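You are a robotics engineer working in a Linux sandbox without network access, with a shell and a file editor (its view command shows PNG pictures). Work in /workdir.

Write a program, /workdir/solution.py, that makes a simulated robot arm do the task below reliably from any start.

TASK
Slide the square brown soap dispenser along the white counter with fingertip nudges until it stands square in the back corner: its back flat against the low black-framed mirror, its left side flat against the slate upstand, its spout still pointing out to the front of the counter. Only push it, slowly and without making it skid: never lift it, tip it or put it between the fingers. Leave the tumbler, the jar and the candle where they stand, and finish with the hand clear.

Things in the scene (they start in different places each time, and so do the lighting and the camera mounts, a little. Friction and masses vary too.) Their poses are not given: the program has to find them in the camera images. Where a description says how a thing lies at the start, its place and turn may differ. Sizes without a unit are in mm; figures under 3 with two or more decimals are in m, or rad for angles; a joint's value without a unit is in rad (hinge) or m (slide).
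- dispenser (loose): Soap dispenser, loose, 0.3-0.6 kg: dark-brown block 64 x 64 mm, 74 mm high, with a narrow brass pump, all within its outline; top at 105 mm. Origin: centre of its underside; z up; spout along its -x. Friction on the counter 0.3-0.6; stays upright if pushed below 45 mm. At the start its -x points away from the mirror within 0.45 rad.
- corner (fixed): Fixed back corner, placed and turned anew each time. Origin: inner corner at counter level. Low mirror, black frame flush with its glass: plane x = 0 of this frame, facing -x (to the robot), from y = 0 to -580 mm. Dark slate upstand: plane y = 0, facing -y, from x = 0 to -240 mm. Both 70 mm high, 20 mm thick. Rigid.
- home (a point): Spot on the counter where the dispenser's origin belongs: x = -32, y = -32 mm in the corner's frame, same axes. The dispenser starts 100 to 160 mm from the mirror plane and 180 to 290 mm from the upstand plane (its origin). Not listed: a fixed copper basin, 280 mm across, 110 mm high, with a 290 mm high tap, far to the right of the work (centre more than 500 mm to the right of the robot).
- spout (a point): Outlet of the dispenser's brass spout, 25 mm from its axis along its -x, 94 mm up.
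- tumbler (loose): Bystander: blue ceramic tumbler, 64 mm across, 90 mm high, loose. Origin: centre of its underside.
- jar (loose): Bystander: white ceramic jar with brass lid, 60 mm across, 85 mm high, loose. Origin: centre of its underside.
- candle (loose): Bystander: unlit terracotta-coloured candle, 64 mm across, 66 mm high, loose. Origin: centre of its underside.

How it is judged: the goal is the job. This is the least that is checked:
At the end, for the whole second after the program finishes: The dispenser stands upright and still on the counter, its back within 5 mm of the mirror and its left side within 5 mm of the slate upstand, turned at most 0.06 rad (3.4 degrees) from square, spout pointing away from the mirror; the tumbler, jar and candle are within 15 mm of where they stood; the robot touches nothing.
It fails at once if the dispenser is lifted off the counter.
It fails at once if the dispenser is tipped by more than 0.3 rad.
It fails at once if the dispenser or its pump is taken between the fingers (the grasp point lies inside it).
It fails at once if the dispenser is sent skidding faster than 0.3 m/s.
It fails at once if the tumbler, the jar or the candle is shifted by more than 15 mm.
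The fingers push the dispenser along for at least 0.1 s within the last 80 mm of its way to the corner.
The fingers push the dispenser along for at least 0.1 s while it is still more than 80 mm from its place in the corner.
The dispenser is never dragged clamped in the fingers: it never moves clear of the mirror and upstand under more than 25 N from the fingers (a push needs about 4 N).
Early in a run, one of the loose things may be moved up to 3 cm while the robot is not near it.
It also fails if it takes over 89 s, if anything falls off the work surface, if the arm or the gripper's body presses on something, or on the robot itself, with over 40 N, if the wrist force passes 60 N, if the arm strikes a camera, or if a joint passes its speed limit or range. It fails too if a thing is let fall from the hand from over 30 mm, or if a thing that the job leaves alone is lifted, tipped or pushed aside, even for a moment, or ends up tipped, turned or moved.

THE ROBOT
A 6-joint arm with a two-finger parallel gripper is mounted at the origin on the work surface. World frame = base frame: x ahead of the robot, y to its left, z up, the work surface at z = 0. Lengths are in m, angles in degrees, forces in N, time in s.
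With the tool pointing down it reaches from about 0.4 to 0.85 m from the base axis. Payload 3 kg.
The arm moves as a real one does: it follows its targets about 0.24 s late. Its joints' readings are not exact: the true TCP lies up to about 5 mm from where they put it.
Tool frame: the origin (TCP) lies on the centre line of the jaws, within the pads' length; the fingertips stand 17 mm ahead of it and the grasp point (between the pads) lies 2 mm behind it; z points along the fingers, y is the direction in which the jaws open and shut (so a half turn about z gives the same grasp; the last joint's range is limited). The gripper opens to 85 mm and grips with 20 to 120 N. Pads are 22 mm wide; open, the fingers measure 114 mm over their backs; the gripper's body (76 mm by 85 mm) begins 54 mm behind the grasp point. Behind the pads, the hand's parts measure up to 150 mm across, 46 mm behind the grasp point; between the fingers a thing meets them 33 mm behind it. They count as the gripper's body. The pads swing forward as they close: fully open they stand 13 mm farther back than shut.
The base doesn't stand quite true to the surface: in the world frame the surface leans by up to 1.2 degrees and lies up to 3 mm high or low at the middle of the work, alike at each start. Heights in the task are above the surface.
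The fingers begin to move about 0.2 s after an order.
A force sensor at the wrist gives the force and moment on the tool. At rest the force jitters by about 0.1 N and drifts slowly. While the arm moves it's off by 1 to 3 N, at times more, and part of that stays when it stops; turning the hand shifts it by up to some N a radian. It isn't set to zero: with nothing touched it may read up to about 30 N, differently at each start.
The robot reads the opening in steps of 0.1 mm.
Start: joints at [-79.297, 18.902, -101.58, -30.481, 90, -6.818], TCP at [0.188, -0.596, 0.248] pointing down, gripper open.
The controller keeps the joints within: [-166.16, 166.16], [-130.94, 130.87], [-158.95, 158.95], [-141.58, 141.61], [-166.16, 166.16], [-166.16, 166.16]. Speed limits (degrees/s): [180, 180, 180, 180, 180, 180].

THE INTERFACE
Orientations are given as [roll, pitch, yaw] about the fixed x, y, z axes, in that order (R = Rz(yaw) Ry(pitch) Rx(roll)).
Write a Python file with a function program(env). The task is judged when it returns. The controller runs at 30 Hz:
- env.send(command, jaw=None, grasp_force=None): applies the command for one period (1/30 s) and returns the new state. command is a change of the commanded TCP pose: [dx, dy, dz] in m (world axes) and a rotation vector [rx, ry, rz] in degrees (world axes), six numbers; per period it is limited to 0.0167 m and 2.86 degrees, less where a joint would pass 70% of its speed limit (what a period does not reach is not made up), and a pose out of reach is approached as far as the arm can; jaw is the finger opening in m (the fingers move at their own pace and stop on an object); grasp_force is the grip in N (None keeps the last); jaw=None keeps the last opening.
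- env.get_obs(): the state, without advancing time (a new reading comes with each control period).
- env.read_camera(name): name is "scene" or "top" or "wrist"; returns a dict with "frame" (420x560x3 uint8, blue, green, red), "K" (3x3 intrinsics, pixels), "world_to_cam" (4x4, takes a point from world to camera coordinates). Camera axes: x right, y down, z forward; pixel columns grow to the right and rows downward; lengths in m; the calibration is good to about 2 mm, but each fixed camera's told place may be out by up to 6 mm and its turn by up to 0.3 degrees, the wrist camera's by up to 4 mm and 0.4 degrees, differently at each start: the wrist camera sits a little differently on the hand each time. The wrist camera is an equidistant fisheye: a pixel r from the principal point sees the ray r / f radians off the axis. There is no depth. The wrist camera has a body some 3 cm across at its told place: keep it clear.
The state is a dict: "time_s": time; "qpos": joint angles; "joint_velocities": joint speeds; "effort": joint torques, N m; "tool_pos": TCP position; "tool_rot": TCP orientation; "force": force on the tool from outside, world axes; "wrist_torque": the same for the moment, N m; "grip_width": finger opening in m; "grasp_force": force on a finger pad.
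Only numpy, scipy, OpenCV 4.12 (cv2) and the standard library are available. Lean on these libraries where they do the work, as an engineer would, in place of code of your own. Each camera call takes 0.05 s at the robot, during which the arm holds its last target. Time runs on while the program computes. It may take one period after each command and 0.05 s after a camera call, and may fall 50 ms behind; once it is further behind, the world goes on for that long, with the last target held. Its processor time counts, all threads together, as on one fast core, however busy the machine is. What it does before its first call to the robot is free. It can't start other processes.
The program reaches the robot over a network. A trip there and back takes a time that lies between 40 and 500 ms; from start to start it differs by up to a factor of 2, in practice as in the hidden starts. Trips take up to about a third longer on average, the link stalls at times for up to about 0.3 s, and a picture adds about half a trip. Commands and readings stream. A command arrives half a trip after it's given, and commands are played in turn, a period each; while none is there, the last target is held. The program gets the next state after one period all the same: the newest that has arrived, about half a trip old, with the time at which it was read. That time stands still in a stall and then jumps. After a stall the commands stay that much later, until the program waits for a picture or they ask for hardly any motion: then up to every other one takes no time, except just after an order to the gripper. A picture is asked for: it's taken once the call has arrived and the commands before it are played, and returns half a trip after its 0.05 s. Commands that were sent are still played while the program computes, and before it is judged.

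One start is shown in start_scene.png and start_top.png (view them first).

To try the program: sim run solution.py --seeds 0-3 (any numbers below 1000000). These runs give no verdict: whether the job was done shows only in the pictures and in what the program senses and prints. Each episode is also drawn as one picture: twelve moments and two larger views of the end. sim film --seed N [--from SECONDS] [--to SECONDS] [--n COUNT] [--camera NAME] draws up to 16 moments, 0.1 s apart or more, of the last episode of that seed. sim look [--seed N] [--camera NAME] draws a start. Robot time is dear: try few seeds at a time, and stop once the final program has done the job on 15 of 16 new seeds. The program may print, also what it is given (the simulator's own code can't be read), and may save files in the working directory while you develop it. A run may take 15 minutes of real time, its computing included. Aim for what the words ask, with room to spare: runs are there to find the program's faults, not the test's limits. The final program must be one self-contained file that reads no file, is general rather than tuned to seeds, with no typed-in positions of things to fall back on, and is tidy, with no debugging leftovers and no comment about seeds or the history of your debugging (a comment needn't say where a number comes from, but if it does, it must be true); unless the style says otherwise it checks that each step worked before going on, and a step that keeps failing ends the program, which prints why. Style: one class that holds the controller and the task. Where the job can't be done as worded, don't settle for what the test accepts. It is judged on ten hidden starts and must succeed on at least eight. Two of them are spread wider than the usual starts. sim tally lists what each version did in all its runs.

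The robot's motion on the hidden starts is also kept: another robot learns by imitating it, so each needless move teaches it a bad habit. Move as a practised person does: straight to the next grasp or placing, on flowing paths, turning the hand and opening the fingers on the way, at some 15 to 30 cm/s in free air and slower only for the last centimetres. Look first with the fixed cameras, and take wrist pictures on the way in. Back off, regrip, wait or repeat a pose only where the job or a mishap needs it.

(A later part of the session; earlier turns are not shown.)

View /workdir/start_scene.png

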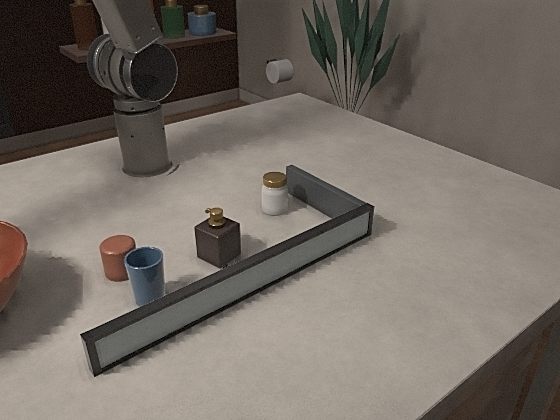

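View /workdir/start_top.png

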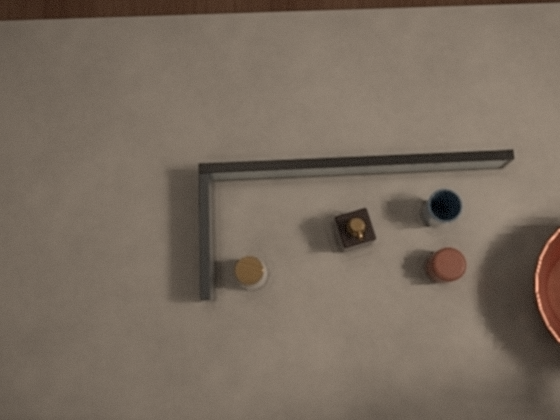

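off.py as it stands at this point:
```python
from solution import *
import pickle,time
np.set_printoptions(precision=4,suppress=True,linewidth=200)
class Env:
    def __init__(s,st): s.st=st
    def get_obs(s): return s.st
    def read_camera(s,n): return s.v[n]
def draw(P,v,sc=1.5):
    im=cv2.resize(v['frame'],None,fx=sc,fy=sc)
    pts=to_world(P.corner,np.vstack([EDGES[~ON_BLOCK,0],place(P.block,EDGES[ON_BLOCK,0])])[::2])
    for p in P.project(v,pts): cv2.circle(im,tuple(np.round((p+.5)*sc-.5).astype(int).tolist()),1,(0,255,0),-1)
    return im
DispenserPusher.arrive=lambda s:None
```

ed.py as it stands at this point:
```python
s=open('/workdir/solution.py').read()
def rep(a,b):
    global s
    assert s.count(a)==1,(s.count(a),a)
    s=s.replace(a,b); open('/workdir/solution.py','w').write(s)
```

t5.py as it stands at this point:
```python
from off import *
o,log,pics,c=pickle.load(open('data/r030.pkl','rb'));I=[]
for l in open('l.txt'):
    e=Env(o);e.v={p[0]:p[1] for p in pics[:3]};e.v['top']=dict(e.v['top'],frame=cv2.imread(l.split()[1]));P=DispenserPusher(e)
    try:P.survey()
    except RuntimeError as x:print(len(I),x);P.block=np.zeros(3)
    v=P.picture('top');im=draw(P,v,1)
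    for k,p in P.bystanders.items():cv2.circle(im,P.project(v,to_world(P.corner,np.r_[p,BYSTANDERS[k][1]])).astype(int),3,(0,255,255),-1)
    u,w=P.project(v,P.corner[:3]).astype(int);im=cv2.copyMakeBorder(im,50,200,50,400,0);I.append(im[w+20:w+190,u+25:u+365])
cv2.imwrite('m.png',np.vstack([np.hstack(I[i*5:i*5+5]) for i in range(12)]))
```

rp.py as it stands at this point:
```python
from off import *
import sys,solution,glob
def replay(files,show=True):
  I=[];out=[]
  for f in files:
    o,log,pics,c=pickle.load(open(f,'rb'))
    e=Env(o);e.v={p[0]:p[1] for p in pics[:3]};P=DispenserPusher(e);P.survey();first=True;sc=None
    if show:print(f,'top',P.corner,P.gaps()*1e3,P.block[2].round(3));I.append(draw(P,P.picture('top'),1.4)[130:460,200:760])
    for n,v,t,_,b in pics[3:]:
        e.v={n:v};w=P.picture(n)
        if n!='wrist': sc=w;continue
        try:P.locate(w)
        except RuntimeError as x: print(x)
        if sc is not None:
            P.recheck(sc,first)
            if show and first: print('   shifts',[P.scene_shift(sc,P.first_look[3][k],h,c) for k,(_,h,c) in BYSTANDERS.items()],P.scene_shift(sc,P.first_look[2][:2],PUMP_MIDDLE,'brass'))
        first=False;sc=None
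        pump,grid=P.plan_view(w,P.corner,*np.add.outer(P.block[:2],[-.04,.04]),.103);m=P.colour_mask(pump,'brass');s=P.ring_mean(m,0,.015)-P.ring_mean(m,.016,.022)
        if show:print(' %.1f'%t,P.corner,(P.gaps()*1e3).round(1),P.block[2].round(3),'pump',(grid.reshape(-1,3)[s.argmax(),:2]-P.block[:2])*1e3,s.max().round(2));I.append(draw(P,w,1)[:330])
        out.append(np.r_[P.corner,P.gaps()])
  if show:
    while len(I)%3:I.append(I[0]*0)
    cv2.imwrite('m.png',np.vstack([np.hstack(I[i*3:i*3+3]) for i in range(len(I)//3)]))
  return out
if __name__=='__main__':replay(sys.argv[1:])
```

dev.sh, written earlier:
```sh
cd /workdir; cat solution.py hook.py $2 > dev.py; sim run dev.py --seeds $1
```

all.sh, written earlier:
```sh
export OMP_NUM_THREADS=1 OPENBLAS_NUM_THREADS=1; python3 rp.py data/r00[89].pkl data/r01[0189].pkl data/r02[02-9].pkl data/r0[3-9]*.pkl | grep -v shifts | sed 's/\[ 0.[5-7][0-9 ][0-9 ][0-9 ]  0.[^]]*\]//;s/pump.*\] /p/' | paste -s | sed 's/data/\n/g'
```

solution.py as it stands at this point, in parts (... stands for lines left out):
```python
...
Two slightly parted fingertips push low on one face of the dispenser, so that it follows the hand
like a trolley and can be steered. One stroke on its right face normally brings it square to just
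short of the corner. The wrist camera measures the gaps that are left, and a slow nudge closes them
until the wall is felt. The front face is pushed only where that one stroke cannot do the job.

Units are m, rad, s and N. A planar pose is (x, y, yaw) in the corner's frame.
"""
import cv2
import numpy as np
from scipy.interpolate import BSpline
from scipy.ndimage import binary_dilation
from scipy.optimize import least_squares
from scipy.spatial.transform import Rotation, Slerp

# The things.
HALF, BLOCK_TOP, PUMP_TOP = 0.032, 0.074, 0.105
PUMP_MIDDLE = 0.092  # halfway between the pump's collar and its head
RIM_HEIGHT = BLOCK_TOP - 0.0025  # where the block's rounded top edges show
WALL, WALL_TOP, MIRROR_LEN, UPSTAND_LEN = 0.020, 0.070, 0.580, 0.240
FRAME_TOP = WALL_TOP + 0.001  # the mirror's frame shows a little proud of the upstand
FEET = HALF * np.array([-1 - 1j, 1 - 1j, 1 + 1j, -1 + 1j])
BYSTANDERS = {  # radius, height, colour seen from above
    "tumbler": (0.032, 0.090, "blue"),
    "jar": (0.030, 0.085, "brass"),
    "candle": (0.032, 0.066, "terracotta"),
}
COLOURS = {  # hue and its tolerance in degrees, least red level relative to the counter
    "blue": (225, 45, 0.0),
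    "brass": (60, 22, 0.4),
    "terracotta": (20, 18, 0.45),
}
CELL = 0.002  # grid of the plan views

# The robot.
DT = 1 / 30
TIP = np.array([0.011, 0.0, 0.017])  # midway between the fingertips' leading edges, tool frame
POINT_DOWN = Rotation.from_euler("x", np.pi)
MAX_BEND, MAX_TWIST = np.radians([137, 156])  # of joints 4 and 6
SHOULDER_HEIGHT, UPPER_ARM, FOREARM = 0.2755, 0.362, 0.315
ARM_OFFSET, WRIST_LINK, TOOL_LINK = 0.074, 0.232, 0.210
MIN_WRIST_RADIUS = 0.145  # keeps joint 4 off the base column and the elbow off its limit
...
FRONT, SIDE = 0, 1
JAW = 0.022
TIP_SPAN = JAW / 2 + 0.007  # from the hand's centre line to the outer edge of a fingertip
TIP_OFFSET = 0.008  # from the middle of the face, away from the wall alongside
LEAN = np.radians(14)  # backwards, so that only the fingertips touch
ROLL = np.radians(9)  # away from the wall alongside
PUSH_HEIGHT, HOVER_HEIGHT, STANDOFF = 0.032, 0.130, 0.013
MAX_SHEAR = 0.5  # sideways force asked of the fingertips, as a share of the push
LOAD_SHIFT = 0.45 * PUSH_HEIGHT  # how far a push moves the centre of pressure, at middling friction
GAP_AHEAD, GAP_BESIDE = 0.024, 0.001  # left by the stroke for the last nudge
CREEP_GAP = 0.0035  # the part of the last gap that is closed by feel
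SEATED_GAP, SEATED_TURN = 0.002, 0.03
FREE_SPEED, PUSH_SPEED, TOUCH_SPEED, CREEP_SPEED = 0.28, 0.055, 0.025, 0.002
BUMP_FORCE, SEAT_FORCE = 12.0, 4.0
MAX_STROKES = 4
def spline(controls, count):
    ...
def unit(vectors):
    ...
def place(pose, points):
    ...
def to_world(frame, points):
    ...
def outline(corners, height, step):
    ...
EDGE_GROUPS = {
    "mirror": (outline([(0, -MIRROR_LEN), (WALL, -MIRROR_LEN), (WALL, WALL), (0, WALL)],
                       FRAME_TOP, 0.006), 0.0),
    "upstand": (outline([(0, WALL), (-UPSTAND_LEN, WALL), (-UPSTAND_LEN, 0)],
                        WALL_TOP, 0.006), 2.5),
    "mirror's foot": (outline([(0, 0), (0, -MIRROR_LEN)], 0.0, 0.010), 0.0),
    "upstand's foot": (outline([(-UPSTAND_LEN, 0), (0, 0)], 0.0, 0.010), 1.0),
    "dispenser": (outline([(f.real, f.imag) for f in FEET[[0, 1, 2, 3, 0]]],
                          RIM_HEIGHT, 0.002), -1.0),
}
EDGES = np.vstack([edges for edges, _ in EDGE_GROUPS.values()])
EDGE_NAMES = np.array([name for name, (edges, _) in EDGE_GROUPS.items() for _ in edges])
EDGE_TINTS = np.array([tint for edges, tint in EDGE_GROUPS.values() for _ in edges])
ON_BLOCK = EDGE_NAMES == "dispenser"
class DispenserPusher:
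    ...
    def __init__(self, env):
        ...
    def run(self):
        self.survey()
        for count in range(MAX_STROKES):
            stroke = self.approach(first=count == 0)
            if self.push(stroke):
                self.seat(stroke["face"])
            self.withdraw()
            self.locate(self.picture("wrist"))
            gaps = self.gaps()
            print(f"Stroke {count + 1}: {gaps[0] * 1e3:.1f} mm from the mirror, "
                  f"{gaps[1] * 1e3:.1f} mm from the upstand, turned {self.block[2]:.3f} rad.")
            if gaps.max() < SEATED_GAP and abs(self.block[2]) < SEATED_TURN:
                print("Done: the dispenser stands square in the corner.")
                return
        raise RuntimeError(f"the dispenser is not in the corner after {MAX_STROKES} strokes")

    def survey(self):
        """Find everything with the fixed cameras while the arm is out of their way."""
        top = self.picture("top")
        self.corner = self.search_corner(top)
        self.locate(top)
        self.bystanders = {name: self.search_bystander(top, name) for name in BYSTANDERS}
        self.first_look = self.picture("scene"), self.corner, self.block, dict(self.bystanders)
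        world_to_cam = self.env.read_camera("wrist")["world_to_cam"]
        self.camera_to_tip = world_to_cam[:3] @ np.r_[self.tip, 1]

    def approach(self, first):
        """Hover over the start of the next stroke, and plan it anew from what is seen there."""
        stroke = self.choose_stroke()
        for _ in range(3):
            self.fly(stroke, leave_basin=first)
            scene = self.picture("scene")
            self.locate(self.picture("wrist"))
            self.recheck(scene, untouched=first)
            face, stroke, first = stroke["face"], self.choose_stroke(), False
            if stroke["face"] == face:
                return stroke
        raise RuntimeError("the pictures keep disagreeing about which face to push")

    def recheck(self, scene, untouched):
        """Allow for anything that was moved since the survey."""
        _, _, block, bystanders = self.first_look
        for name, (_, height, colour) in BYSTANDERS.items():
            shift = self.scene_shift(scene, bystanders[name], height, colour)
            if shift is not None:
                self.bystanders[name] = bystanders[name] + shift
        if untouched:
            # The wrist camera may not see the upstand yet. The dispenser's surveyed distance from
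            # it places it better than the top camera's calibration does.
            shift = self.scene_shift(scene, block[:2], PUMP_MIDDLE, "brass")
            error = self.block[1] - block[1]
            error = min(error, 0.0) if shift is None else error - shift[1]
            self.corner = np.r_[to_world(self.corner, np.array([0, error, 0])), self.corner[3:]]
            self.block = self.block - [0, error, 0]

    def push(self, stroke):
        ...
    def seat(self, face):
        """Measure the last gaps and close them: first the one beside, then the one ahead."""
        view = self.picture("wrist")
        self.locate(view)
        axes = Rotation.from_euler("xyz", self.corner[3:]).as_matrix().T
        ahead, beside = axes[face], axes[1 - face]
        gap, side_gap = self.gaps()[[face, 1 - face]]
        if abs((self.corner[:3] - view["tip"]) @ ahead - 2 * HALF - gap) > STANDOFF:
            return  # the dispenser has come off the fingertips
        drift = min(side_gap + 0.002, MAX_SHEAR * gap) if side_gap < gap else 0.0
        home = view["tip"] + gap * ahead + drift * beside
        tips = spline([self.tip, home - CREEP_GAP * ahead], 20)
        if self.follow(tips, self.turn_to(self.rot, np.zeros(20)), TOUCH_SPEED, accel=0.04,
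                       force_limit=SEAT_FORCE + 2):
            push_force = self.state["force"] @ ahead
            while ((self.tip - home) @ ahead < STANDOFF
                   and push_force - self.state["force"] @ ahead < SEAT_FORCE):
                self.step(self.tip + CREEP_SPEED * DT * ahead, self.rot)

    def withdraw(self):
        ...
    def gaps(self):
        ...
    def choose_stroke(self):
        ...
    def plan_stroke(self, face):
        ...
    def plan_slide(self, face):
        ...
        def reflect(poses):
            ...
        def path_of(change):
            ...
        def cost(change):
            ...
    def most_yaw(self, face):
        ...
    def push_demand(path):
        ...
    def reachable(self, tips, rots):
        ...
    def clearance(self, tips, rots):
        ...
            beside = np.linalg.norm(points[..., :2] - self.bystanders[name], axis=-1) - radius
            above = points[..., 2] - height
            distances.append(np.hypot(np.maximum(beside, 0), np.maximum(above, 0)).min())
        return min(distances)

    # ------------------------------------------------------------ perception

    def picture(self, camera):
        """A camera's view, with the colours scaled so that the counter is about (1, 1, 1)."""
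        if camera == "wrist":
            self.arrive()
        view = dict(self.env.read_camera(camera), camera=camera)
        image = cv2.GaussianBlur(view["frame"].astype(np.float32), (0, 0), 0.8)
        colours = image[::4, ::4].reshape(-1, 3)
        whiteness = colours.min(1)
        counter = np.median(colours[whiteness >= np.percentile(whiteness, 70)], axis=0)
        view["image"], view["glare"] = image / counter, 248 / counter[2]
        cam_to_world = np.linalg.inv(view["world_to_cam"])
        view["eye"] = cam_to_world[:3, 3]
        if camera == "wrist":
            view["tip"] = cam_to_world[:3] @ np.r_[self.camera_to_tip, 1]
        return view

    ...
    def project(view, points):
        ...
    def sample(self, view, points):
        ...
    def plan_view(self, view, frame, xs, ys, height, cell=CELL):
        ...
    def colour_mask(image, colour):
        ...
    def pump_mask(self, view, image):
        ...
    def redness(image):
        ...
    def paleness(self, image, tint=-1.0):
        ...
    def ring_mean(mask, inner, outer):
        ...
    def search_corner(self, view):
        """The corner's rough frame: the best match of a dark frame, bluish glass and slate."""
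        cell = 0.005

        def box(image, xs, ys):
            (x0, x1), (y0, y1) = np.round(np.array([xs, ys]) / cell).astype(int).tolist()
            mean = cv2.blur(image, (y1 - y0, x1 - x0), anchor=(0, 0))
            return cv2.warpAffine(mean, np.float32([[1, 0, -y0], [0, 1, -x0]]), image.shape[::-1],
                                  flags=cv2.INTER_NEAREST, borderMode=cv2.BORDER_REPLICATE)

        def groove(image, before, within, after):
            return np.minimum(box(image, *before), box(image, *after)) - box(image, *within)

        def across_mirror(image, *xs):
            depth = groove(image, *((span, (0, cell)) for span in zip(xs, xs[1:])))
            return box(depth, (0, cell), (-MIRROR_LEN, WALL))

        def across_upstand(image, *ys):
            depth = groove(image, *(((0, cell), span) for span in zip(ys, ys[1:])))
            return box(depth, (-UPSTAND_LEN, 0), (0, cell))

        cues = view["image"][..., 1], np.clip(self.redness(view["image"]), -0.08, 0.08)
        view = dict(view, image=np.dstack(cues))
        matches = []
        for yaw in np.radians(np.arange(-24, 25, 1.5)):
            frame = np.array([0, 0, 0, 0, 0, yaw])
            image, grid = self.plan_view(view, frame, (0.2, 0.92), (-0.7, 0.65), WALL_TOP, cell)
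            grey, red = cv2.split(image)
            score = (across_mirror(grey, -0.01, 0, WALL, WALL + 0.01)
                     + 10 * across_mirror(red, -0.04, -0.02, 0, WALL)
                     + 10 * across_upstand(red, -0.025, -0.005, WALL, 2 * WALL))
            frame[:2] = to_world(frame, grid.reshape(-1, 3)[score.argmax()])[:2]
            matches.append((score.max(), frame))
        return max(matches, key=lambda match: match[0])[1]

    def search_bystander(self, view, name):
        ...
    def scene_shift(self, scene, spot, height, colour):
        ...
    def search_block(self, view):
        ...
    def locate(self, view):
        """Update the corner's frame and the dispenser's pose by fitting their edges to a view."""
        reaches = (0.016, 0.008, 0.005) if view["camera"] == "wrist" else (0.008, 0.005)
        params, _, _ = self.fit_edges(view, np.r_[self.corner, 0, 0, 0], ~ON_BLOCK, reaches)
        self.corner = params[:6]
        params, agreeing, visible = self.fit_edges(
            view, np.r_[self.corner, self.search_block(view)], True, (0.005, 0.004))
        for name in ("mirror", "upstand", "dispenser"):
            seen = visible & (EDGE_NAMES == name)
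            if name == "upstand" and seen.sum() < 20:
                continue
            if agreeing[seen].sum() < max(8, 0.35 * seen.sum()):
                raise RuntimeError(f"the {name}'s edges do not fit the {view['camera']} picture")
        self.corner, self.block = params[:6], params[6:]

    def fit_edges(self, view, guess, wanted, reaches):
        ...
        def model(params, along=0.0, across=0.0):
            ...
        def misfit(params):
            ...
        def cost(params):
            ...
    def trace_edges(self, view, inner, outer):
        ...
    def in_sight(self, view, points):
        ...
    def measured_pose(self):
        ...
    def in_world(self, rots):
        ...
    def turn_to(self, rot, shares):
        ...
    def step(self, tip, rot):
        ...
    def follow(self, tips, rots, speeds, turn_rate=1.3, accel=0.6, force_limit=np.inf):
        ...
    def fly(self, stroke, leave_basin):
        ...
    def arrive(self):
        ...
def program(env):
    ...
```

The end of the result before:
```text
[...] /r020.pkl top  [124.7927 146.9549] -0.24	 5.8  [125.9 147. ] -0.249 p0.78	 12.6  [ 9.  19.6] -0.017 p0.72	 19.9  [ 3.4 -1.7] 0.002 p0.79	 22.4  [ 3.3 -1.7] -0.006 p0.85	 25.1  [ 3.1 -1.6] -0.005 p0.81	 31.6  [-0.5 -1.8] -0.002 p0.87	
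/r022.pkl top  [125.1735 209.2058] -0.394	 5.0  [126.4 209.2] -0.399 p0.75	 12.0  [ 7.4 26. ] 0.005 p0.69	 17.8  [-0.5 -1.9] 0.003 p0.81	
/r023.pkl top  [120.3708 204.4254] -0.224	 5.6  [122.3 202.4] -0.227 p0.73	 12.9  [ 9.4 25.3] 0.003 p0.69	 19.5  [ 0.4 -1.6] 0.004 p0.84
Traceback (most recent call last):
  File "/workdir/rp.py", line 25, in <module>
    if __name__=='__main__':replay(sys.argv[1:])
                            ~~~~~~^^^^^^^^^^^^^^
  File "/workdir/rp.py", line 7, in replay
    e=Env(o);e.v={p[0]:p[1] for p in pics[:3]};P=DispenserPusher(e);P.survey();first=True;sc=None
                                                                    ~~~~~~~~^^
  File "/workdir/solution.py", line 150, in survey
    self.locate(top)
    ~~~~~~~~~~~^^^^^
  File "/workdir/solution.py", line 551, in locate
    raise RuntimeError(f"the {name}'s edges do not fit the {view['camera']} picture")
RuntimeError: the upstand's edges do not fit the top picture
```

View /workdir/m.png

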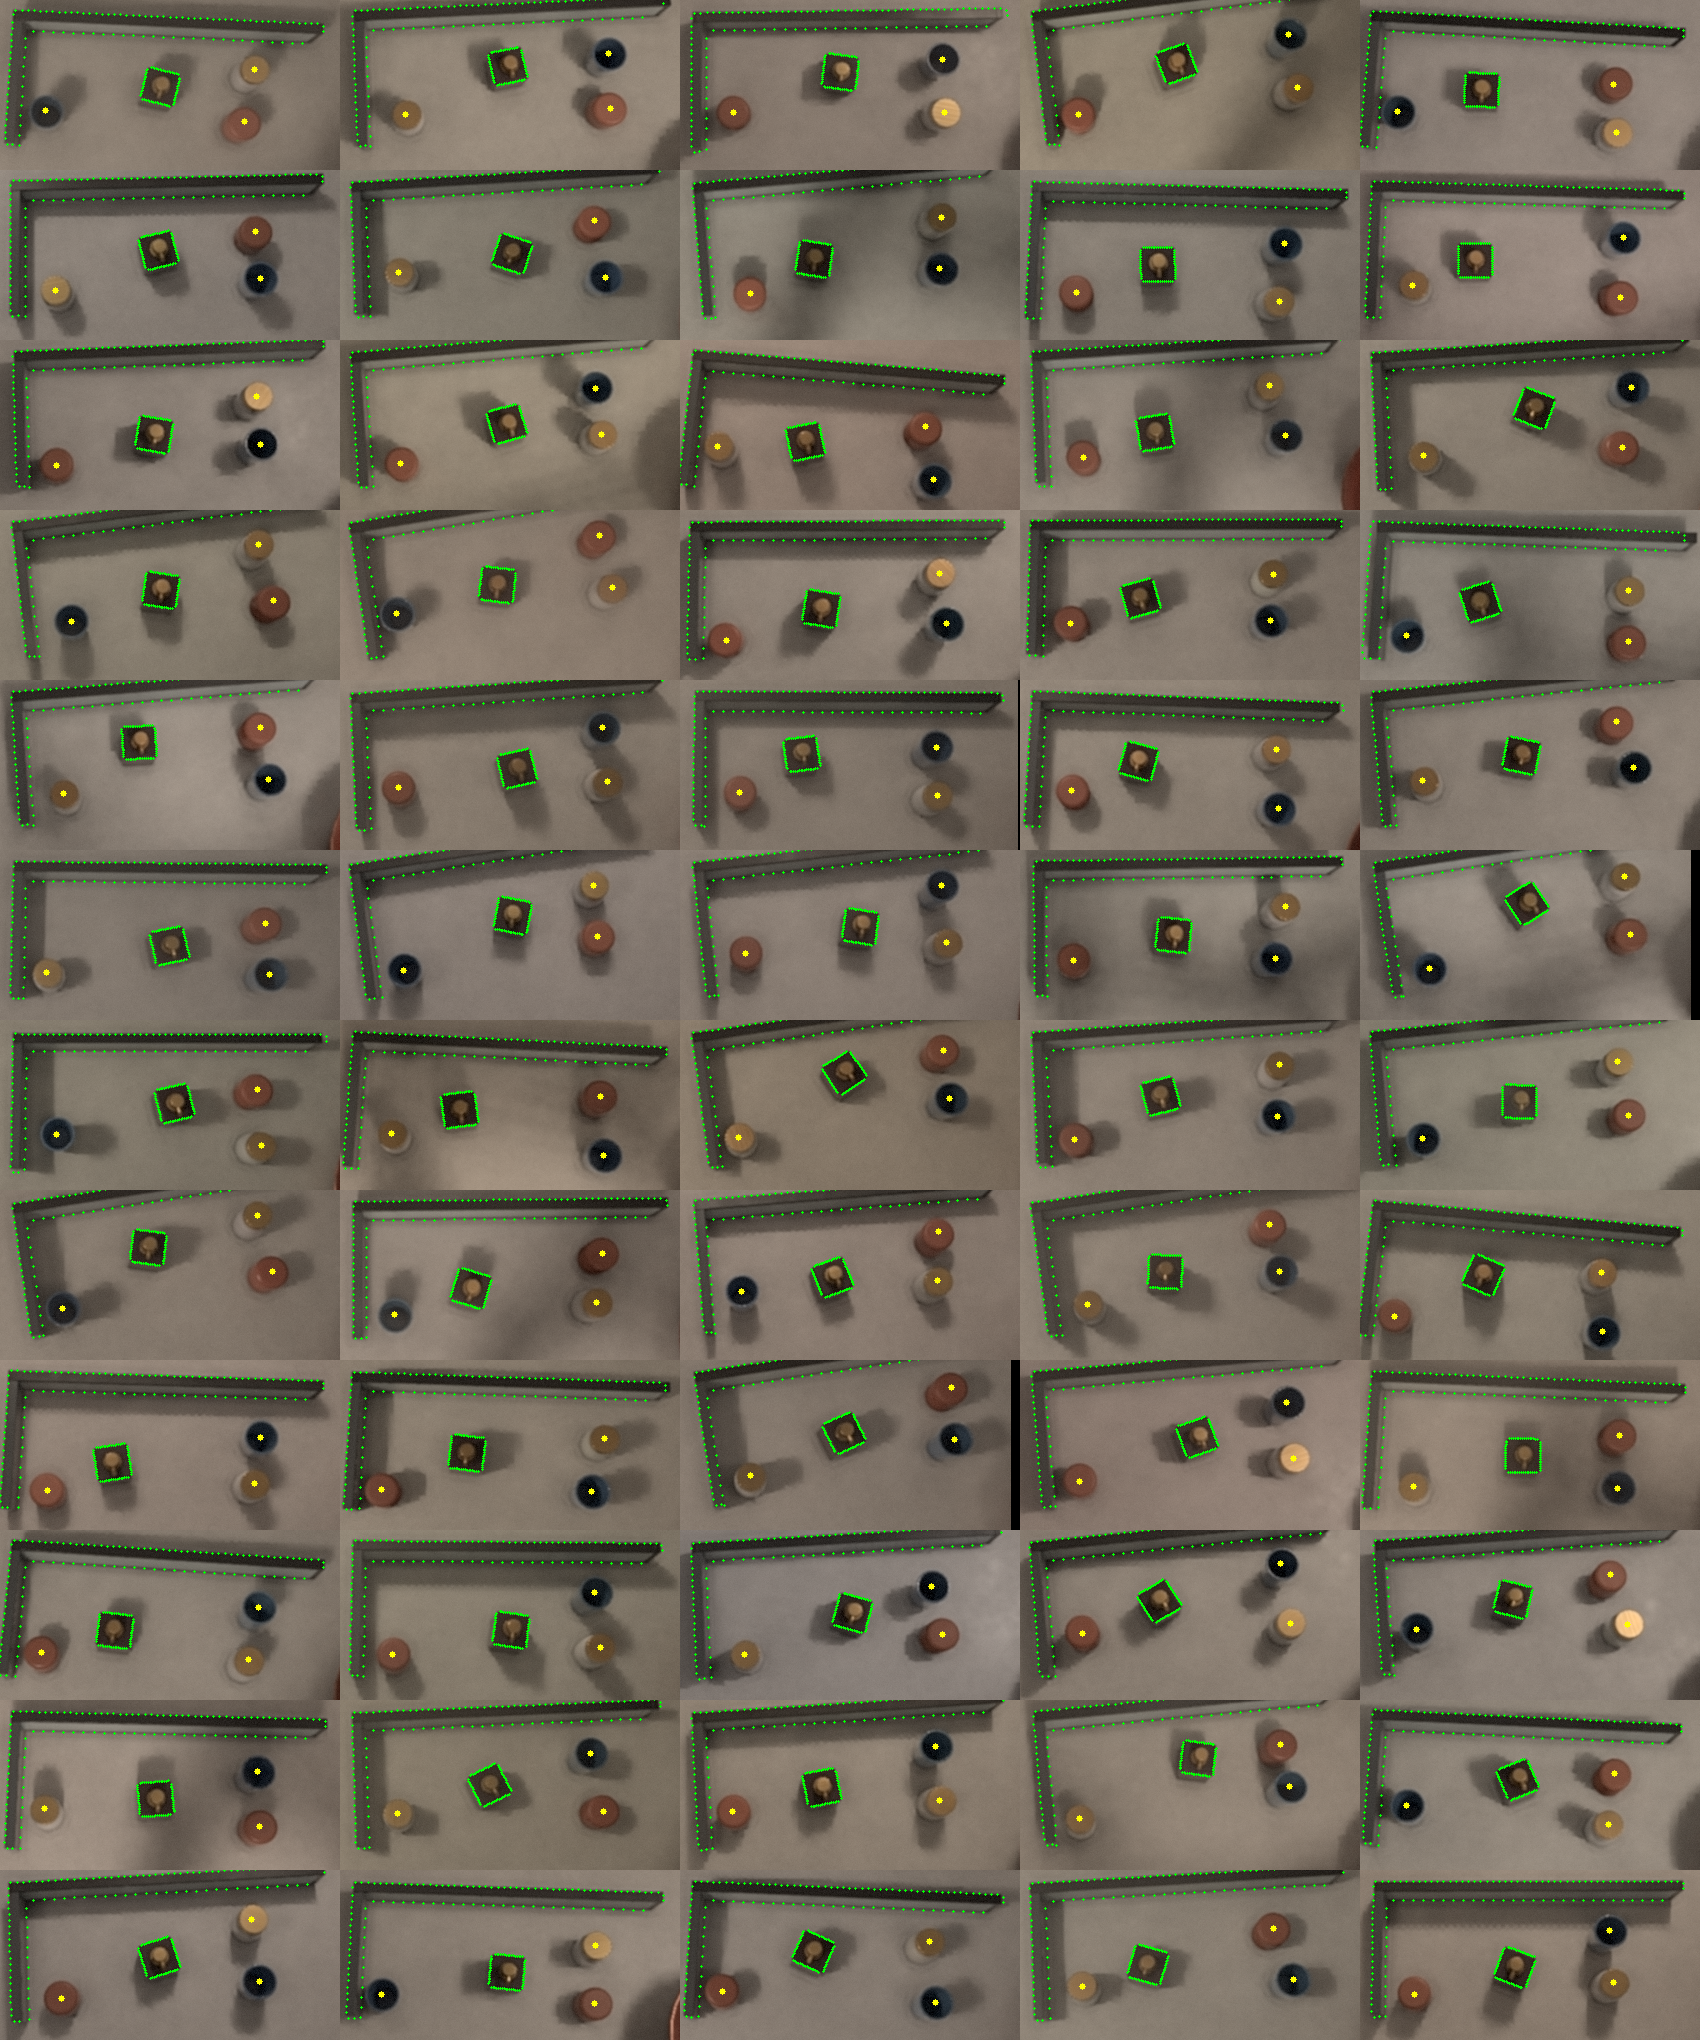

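```bash
cd /workdir; cat > t6.py <<'E'
from off import *
import glob
for f in sorted(glob.glob('data/r0[123]*.pkl')):
    o,log,pics,c=pickle.load(open(f,'rb'))
    e=Env(o);e.v={p[0]:p[1] for p in pics[:3]};P=DispenserPusher(e);v=P.picture('top');P.corner=c0=P.search_corner(v)
    try:P.locate(v)
    except RuntimeError as x:
        print(x);P.block=np.zeros(3);cv2.imwrite('m.png',np.hstack([draw(P,v,1.5),cv2.resize(np.dstack([np.clip((cv2.GaussianBlur(P.redness(v['image']),(0,0),1)*4+.5)*255,0,255).astype(np.uint8)]*3),None,fx=1.5,fy=1.5)]))
    _,a,vis=P.fit_edges(v,np.r_[P.corner,P.block],True,(.004,))
    print(f,((c0-P.corner)[[0,1,5]]*1e3).round(),[round(a[EDGE_NAMES==n].mean(),2).item() for n in EDGE_GROUPS])
E
python3 t6.py
```

View /workdir/m.png

```text
data/r010.pkl [ 2. 12.  3.] [1.0, 1.0, 1.0, 0.75, 1.0]
data/r011.pkl [ 7. 10. -8.] [1.0, 1.0, 1.0, 0.88, 1.0]
data/r012.pkl [ 3.  6. -3.] [1.0, 1.0, 1.0, 1.0, 1.0]
data/r013.pkl [  9.  -0. -14.] [1.0, 1.0, 1.0, 1.0, 1.0]
the upstand's edges do not fit the top picture
data/r014.pkl [ 8.  2. -7.] [0.89, 0.33, 0.96, 0.12, 0.38]
data/r015.pkl [ 4.  7. -8.] [1.0, 1.0, 1.0, 1.0, 0.98]
data/r016.pkl [-1. 11.  5.] [1.0, 1.0, 1.0, 0.5, 1.0]
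data/r017.pkl [1. 5. 5.] [1.0, 1.0, 1.0, 1.0, 1.0]
data/r018.pkl [ 3.  6. -3.] [1.0, 1.0, 1.0, 1.0, 1.0]
data/r019.pkl [  9.  -0. -14.] [1.0, 1.0, 1.0, 1.0, 1.0]
data/r020.pkl [ 4.  7. -8.] [1.0, 1.0, 1.0, 1.0, 0.98]
the upstand's edges do not fit the top picture
data/r021.pkl [ 8.  2. -7.] [0.89, 0.33, 0.96, 0.12, 0.38]
data/r022.pkl [-1. 11.  5.] [1.0, 1.0, 1.0, 0.5, 1.0]
data/r023.pkl [1. 5. 5.] [1.0, 1.0, 1.0, 1.0, 1.0]
the upstand's edges do not fit the top picture
data/r024.pkl [ 8.  2. -7.] [0.89, 0.33, 0.96, 0.12, 0.38]
data/r025.pkl [ 4.  7. -8.] [1.0, 1.0, 1.0, 1.0, 0.98]
data/r026.pkl [1. 2. 3.] [1.0, 1.0, 1.0, 0.88, 1.0]
data/r027.pkl [3. 5. 8.] [1.0, 1.0, 1.0, 1.0, 1.0]
data/r028.pkl [ 1.  9. 10.] [1.0, 1.0, 1.0, 1.0, 1.0]
data/r029.pkl [-1. 12.  7.] [1.0, 1.0, 1.0, 0.96, 0.99]
data/r030.pkl [ 1. 12. 12.] [1.0, 1.0, 1.0, 0.75, 1.0]
data/r031.pkl [  6.   4. -10.] [1.0, 1.0, 1.0, 0.67, 0.94]
the upstand's edges do not fit the top picture
data/r032.pkl [ 2. -3.  0.] [0.88, 0.26, 0.95, 0.17, 0.28]
data/r033.pkl [ 6.  6. -3.] [1.0, 1.0, 1.0, 1.0, 1.0]
```

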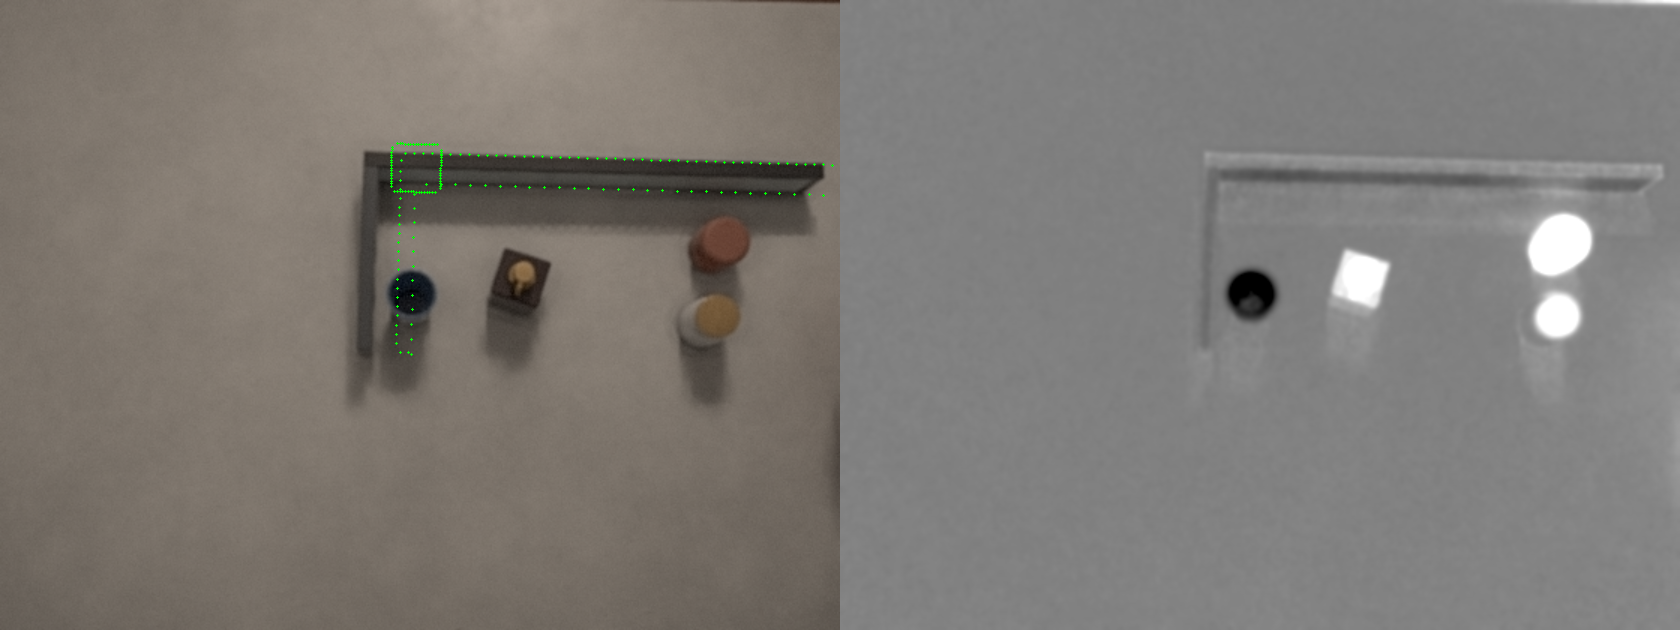

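```bash
cd /workdir; python3 - <<'E'
import ed
from ed import rep
rep("-0.08, 0.08)","-0.04, 0.08)")
rep("""                     + 10 * across_upstand(red, -0.025, -0.005, WALL, 2 * WALL))
            frame[:2] = to_world(frame, grid.reshape(-1, 3)[score.argmax()])[:2]
            matches.append((score.max(), frame))
        return max(matches, key=lambda match: match[0])[1]
""","""                     + 0.5 * across_upstand(grey, -0.06, 0, WALL, WALL + 0.015)
                     + 5 * across_upstand(red, -0.025, -0.005, WALL, 2 * WALL))
            matches.append((score, frame))
        score, frame = max(matches, key=lambda match: match[0].max())
        peaks = score == cv2.dilate(score, np.ones((5, 5), np.uint8))
        origins = to_world(frame, grid[peaks][np.argsort(-score[peaks])[:5]])
        return [np.r_[origin[:2], frame[2:]] for origin in origins]
""")
rep("The corner's rough frame: the best match of a dark frame, bluish glass and slate.","Rough frames for the corner, best first: a dark strip, bluish glass and slate.")
rep("""        self.corner = self.search_corner(top)
        self.locate(top)
""","""        for self.corner in self.search_corner(top):
            if self.try_locate(top) is None:
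                break
        else:
            raise RuntimeError("the top camera does not show the corner and the dispenser")
""".replace("for self.corner in self.search_corner(top):\n            if self.try_locate(top) is None:\n                break","for candidate in self.search_corner(top):\n            self.corner = candidate\n            with suppress(RuntimeError):\n                self.locate(top)\n                break"))
rep("import cv2\n","from contextlib import suppress\n\nimport cv2\n")
rep("""        reaches = (0.016, 0.008, 0.005) if view["camera"] == "wrist" else (0.008, 0.005)
""","""        if view["camera"] == "wrist":  # the hand and the pump hide parts of the edges from it
            reaches, least_share = (0.016, 0.008, 0.005), 0.35
        else:
            reaches, least_share = (0.010, 0.005), 0.7
""")
rep("max(8, 0.35 * seen","max(8, least_share * seen")
E
sed -i 's/P.search_corner(v)/P.search_corner(v)[0]/' t6.py; python3 t6.py | cut -c1-100|tail -14; python3 t5.py; cp m.png n.png; sh all.sh | tail -11
cat > t7.py <<'E'
from rp import *
f=DispenserPusher.fit_edges;S=[]
def g(s,v,guess,w,r):
    o=f(s,v,guess,w,r)
    if w is True and v['camera']=='wrist': S.append([[o[1][o[2]&(EDGE_NAMES==n)].sum(),(o[2]&(EDGE_NAMES==n)).sum()] for n in ('mirror','upstand','dispenser')])
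    return o
DispenserPusher.fit_edges=g
replay(sys.argv[1:],False);S=np.array(S);r=S[...,0]/np.maximum(S[...,1],1);r[S[:,1,1]<20,1]=1
print(np.sort(r,0)[:6].T,np.sort(S[:,0,0])[:5])
E
python3 t7.py data/r00[89].pkl data/r01[0189].pkl data/r02[02-9].pkl data/r03*.pkl
```

```text
data/r020.pkl [ 3. -3. -8.] [1.0, 1.0, 1.0, 1.0, 0.98]
data/r021.pkl [ 10.   1. -11.] [1.0, 1.0, 1.0, 0.83, 0.95]
data/r022.pkl [-1.  1.  6.] [1.0, 1.0, 1.0, 0.5, 1.0]
data/r023.pkl [1. 5. 5.] [1.0, 1.0, 1.0, 1.0, 1.0]
data/r024.pkl [ 10.   1. -11.] [1.0, 1.0, 1.0, 0.83, 0.95]
data/r025.pkl [ 3. -3. -8.] [1.0, 1.0, 1.0, 1.0, 0.98]
data/r026.pkl [ 0. -9.  4.] [0.92, 0.91, 0.98, 0.04, 1.0]
data/r027.pkl [3. 5. 8.] [1.0, 1.0, 1.0, 1.0, 1.0]
data/r028.pkl [ 1. -0. 10.] [1.0, 1.0, 1.0, 1.0, 1.0]
data/r029.pkl [-1.  2.  7.] [1.0, 1.0, 1.0, 0.96, 0.99]
data/r030.pkl [ 1.  3. 13.] [1.0, 1.0, 1.0, 0.79, 1.0]
data/r031.pkl [  6.   4. -10.] [1.0, 1.0, 1.0, 0.67, 0.94]
data/r032.pkl [3. 2. 0.] [1.0, 0.98, 0.98, 0.79, 1.0]
data/r033.pkl [ 6.  1. -3.] [0.99, 1.0, 1.0, 1.0, 1.0]
/r023.pkl top  [120.4102 204.3562] -0.223	 5.6  [122.4 202.4] -0.227 p0.73	 12.9  [ 9.4 25.3] 0.003 p0.69	 19.5  [ 0.4 -1.6] 0.004 p0.84	
/r024.pkl top  [ 86.0228 243.9617] 0.305	 5.1  [ 87.7 244. ] 0.302 p0.75	 12.7  [ 4.7 24.5] 0.008 p0.67	 18.4  [ 0.7 -1.3] 0.002 p0.83	
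/r025.pkl top  [124.7908 146.9802] -0.232	 5.8  [125.6 147. ] -0.249 p0.78	 12.6  [ 5.8 20. ] -0.009 p0.71	 19.7  [ 0.2 -2.1] -0.001 p0.8	
/r026.pkl top  [ 84.1859 222.8539] -0.144	 4.8  [ 85.2 222.9] -0.148 p0.72	 11.7  [29.2 -1.6] 0.005 p0.7	 15.9  [26.9 -0.8] -0.002 p0.78	
/r027.pkl top  [ 85.3115 207.6039] -0.212	 4.9  [ 86.3 207.6] -0.22 p0.77	 11.5  [ 5.5 25.8] 0.005 p0.7	 17.2  [ 0.3 -1. ] 0.009 p0.8	
/r028.pkl top  [123.9965 196.3417] -0.411	 4.7  [124.8 196.3] -0.413 p0.79	 11.6  [ 4.6 25.3] -0.002 p0.5	 17.8  [-1.  -1.8] 0.001 p0.79	
/r029.pkl top  [ 69.8968 183.2014] 0.163	 5.7  [ 71.  183.2] 0.146 p0.66	 12.7  [ 3.1 23.9] -0.004 p0.38	 19.0  [-0.7 -1.7] 0.002 p0.39	
/r030.pkl top  [ 82.1521 167.3872] -0.084	 4.7  [ 83.6 167.4] -0.092 p0.75	 11.0  [ 5.  20.7] 0.005 p0.73	
/r031.pkl top  [119.0173 232.3834] 0.367	 5.1  [120.9 232.4] 0.364 p0.73	 14.4  [22.  -1.2] 0.003 p0.67	
/r032.pkl top  [109.3898 153.983 ] -0.291	 5.2  [110.7 154. ] -0.299 p0.8	 11.6  [ 7.7 24.3] 0.001 p0.61	 16.9  [-0.3 -1.2] -0.005 p0.8	
/r033.pkl top  [ 93.9162 239.1926] -0.143	 4.7  [ 94.4 239.2] -0.154 p0.75	 11.9  [ 6.3 26.2] 0.006 p0.72	 18.3  [ 0.7 -1.5] 0.003 p0.84
[[0.9167 0.9167 0.9167 0.9167 0.9167 0.9167]
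 [0.9302 0.9302 0.9302 0.9302 0.9767 1.    ]
 [0.6172 0.6562 0.6562 0.6797 0.6875 0.6875]] [18 20 21 21 22]
```

```bash
cd /workdir; python3 - <<'E'
import ed
from ed import rep
def between(a,b): 
    s=ed.s; i=s.index(a); return s[i:s.index(b,i)]
rep(between("""        if view["camera"] == "wrist":  # the hand""","        params, _, _"),"""        reaches = (0.016 if view["camera"] == "wrist" else 0.010, 0.008, 0.005)
""")
rep('''        for name in ("mirror", "upstand", "dispenser"):''','''        for name, least_share in (("mirror", 0.65), ("upstand", 0.65), ("dispenser", 0.4)):''')
rep('''                continue
            if agreeing''','''                continue  # beyond the wrist camera's view at the start of a long stroke
            if agreeing''')
rep('''            self.withdraw()
            self.locate(self.picture("wrist"))''','''            self.withdraw()
            self.look()''')
rep('''            self.locate(self.picture("wrist"))
            self.recheck''','''            self.look()
            self.recheck''')
rep('''        view = self.picture("wrist")
        self.locate(view)
''','''        try:
            view = self.look()
        except RuntimeError as error:
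            print(f"Backing off to look from above: {error}.")
            return
''')
rep('''    def picture(self''','''    def look(self):
        """Locate the corner and the dispenser by wrist camera, in a second picture if need be."""
        with suppress(RuntimeError):
            view = self.picture("wrist")
            self.locate(view)
            return view
        view = self.picture("wrist")
        self.locate(view)
        return view

    def picture(self''')
rep('''        top = self.picture("top")
''','''        world_to_cam = self.env.read_camera("wrist")["world_to_cam"]
        self.camera_to_tip = world_to_cam[:3] @ np.r_[self.tip, 1]
        top, scene = self.picture("top"), self.picture("scene")
''')
rep('''self.picture("scene"), self.corner, self.block, dict(self.bystanders)
        world_to_cam = self.env.read_camera("wrist")["world_to_cam"]
        self.camera_to_tip = world_to_cam[:3] @ np.r_[self.tip, 1]
''','''scene, self.corner, self.block, dict(self.bystanders)
''')
rep('''            error = self.block[1] - block[1]
            error = min(error, 0.0) if shift is None else error - shift[1]
''','''            error = self.block[1] - block[1] - (0.0 if shift is None else shift[1])
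            if shift is None or abs(error) > CAMERA_MISMATCH:
                error = np.clip(error, -CAMERA_MISMATCH, 0.0)  # in doubt, stop short
''')
rep("CELL = 0.002","CAMERA_MISMATCH = 0.016  # the most that calibration errors set the top and wrist cameras apart\nCELL = 0.002")
from off import *
o,log,pics,c=pickle.load(open('data/r011.pkl','rb'));e=Env(o);P=DispenserPusher(e);S=[]
for p in pics:
    if p[0]=='scene': e.v={'scene':p[1]};S.append(P.picture('scene'))
P.first_look=S[2],c,0,0;print('real move of about +8,0 mm:',P.scene_shift(S[3],np.array([-.04,-.044]),PUMP_MIDDLE,'brass'))
P.first_look=S[0],c,0,0;T=np.eye(4);T[:3,3]=-(to_world(c,np.array([.02,-.022,0]))-c[:3]);v=dict(S[1],world_to_cam=S[1]['world_to_cam']@T)
print([P.scene_shift(v,np.array(p),h,k) for p,h,k in (([-.126,-.287],.092,'brass'),([-.096,-.448],.09,'blue'),([-.184,-.45],.085,'brass'),([-.192,-.05],.066,'terracotta'))])
E
sh dev.sh 23-25
```

```text
real move of about +8,0 mm: [0.008 0.   ]
[array([ 0.02 , -0.022]), array([ 0.02 , -0.022]), array([ 0.02 , -0.022]), array([ 0.02 , -0.022])]
seed 23: stopped at 13.92 s: the force at the wrist passed 60 N (13.92 s, 0.46 s of it while the program computed)
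  peaks (forces smoothed over 0.04 s; joint_speed as a share of its limit): {'wrist_N': 60.16, 'joint_speed': 0.26}
  printed:
    1.2 top [ 0.6742  0.1637 -0.0005 -0.002   0.0093 -0.0561] gaps [ 84.3 223.4] -0.146 tip [0. 0. 0.]
       plan 1 True [-0.033 -0.056 -0.   ] [[-202, -78], [-200, -456], [-88, -456]]
    5.0 wrist [ 0.6741  0.164  -0.0032 -0.0057  0.0087 -0.0496] gaps [ 85.3 223.4] -0.148 tip [-132.7 -299.1  132.4]
       plan 1 True [-0.033 -0.056 -0.   ] [[-202, -78], [-200, -456], [-88, -456]]
    12.1 wrist [ 0.6767  0.1663 -0.0038 -0.0061  0.0089 -0.0491] gaps [15.9 28.4] -0.01 tip [-43.5 -90.9  33.1]
       BUMP 13.4333
       stop t 13.4: cmd-home [-3.9 -7.2] meas-home [-11.2 -19.8]
    /workdir/data/r034.pkl
    qmin [ -79.   -1. -135.  -96.   90. -108.]
seed 24: ran (18.96 s, 0.84 s of it while the program computed)
  peaks (forces smoothed over 0.04 s; joint_speed as a share of its limit): {'wrist_N': 10.56, 'joint_speed': 0.31}
  printed:
    1.4 top [ 0.5602  0.1719 -0.0041 -0.0014  0.0116  0.0392] gaps [ 82.2 167.2] -0.074 tip [0. 0. 0.]
       plan 1 True [-0.033 -0.056 -0.   ] [[-186, -446], [-98, -450], [-168, -74]]
    5.2 wrist [ 0.5612  0.1722 -0.005  -0.004   0.0108  0.043 ] gaps [ 83.3 173.3] -0.089 tip [-127.5 -244.1  131. ]
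       plan 1 True [-0.033 -0.056 -0.   ] [[-186, -446], [-98, -450], [-168, -74]]
    11.4 wrist [ 0.5644  0.1652 -0.0057 -0.0084  0.0146  0.0323] gaps [ 5.3 20.8] 0.006 tip [-43.4 -88.2  32.7]
       stop t 15.1: cmd-home [2.  1.2] meas-home [ 1.7 -0.5]
    17.6 wrist [ 0.5622  0.1629 -0.0026 -0.009   0.0128  0.0339] gaps [-0.7 -1.9] 0.001 tip [-34.8 -79.2 125.7]
    Stroke 1: -0.7 mm from the mirror, -1.9 mm from the upstand, turned 0.001 rad.
    Done: the dispenser stands square in the corner.
    /workdir/data/r035.pkl
    qmin [ -79.   -8. -151. -122.   90. -118.]
seed 25: ran (21.61 s, 0.64 s of it while the program computed)
  peaks (forces smoothed over 0.04 s; joint_speed as a share of its limit): {'wrist_N': 8.11, 'joint_speed': 0.34}
  printed:
    1.4 top [ 0.5894  0.1517 -0.002   0.0015  0.0105  0.0103] gaps [119.1 232.5] 0.364 tip [0. 0. 0.]
       plan 1 True [-0.033 -0.056 -0.   ] [[-86, -434], [-192, -454], [-190, -52]]
    5.4 wrist [ 0.5904  0.1466 -0.004  -0.0032  0.0108  0.0147] gaps [120.8 232. ] 0.361 tip [-144.8 -304.7  131.3]
       plan 1 True [-0.033 -0.056 -0.   ] [[-86, -434], [-192, -454], [-190, -52]]
    13.8 wrist [ 0.5946  0.1457 -0.0048 -0.0078  0.0165 -0.0003] gaps [ 7.1 25.3] 0.01 tip [-44.4 -87.8  32.4]
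       stop t 17.8: cmd-home [2.  1.4] meas-home [ 1.9 -0.1]
    20.2 wrist [ 0.593   0.1441 -0.0031 -0.0106  0.0145  0.0029] gaps [-0.9 -1.2] -0.001 tip [-34.7 -74.8 126.9]
    Stroke 1: -0.9 mm from the mirror, -1.2 mm from the upstand, turned -0.001 rad.
    Done: the dispenser stands square in the corner.
    /workdir/data/r036.pkl
    qmin [ -79.   -3. -153. -112.   90. -147.]
seed 23 drawn, picture: /workdir/pics/film_36_23.png
seed 24 drawn, picture: /workdir/pics/film_36_24.png
seed 25 drawn, picture: /workdir/pics/film_36_25.png
3 run
```

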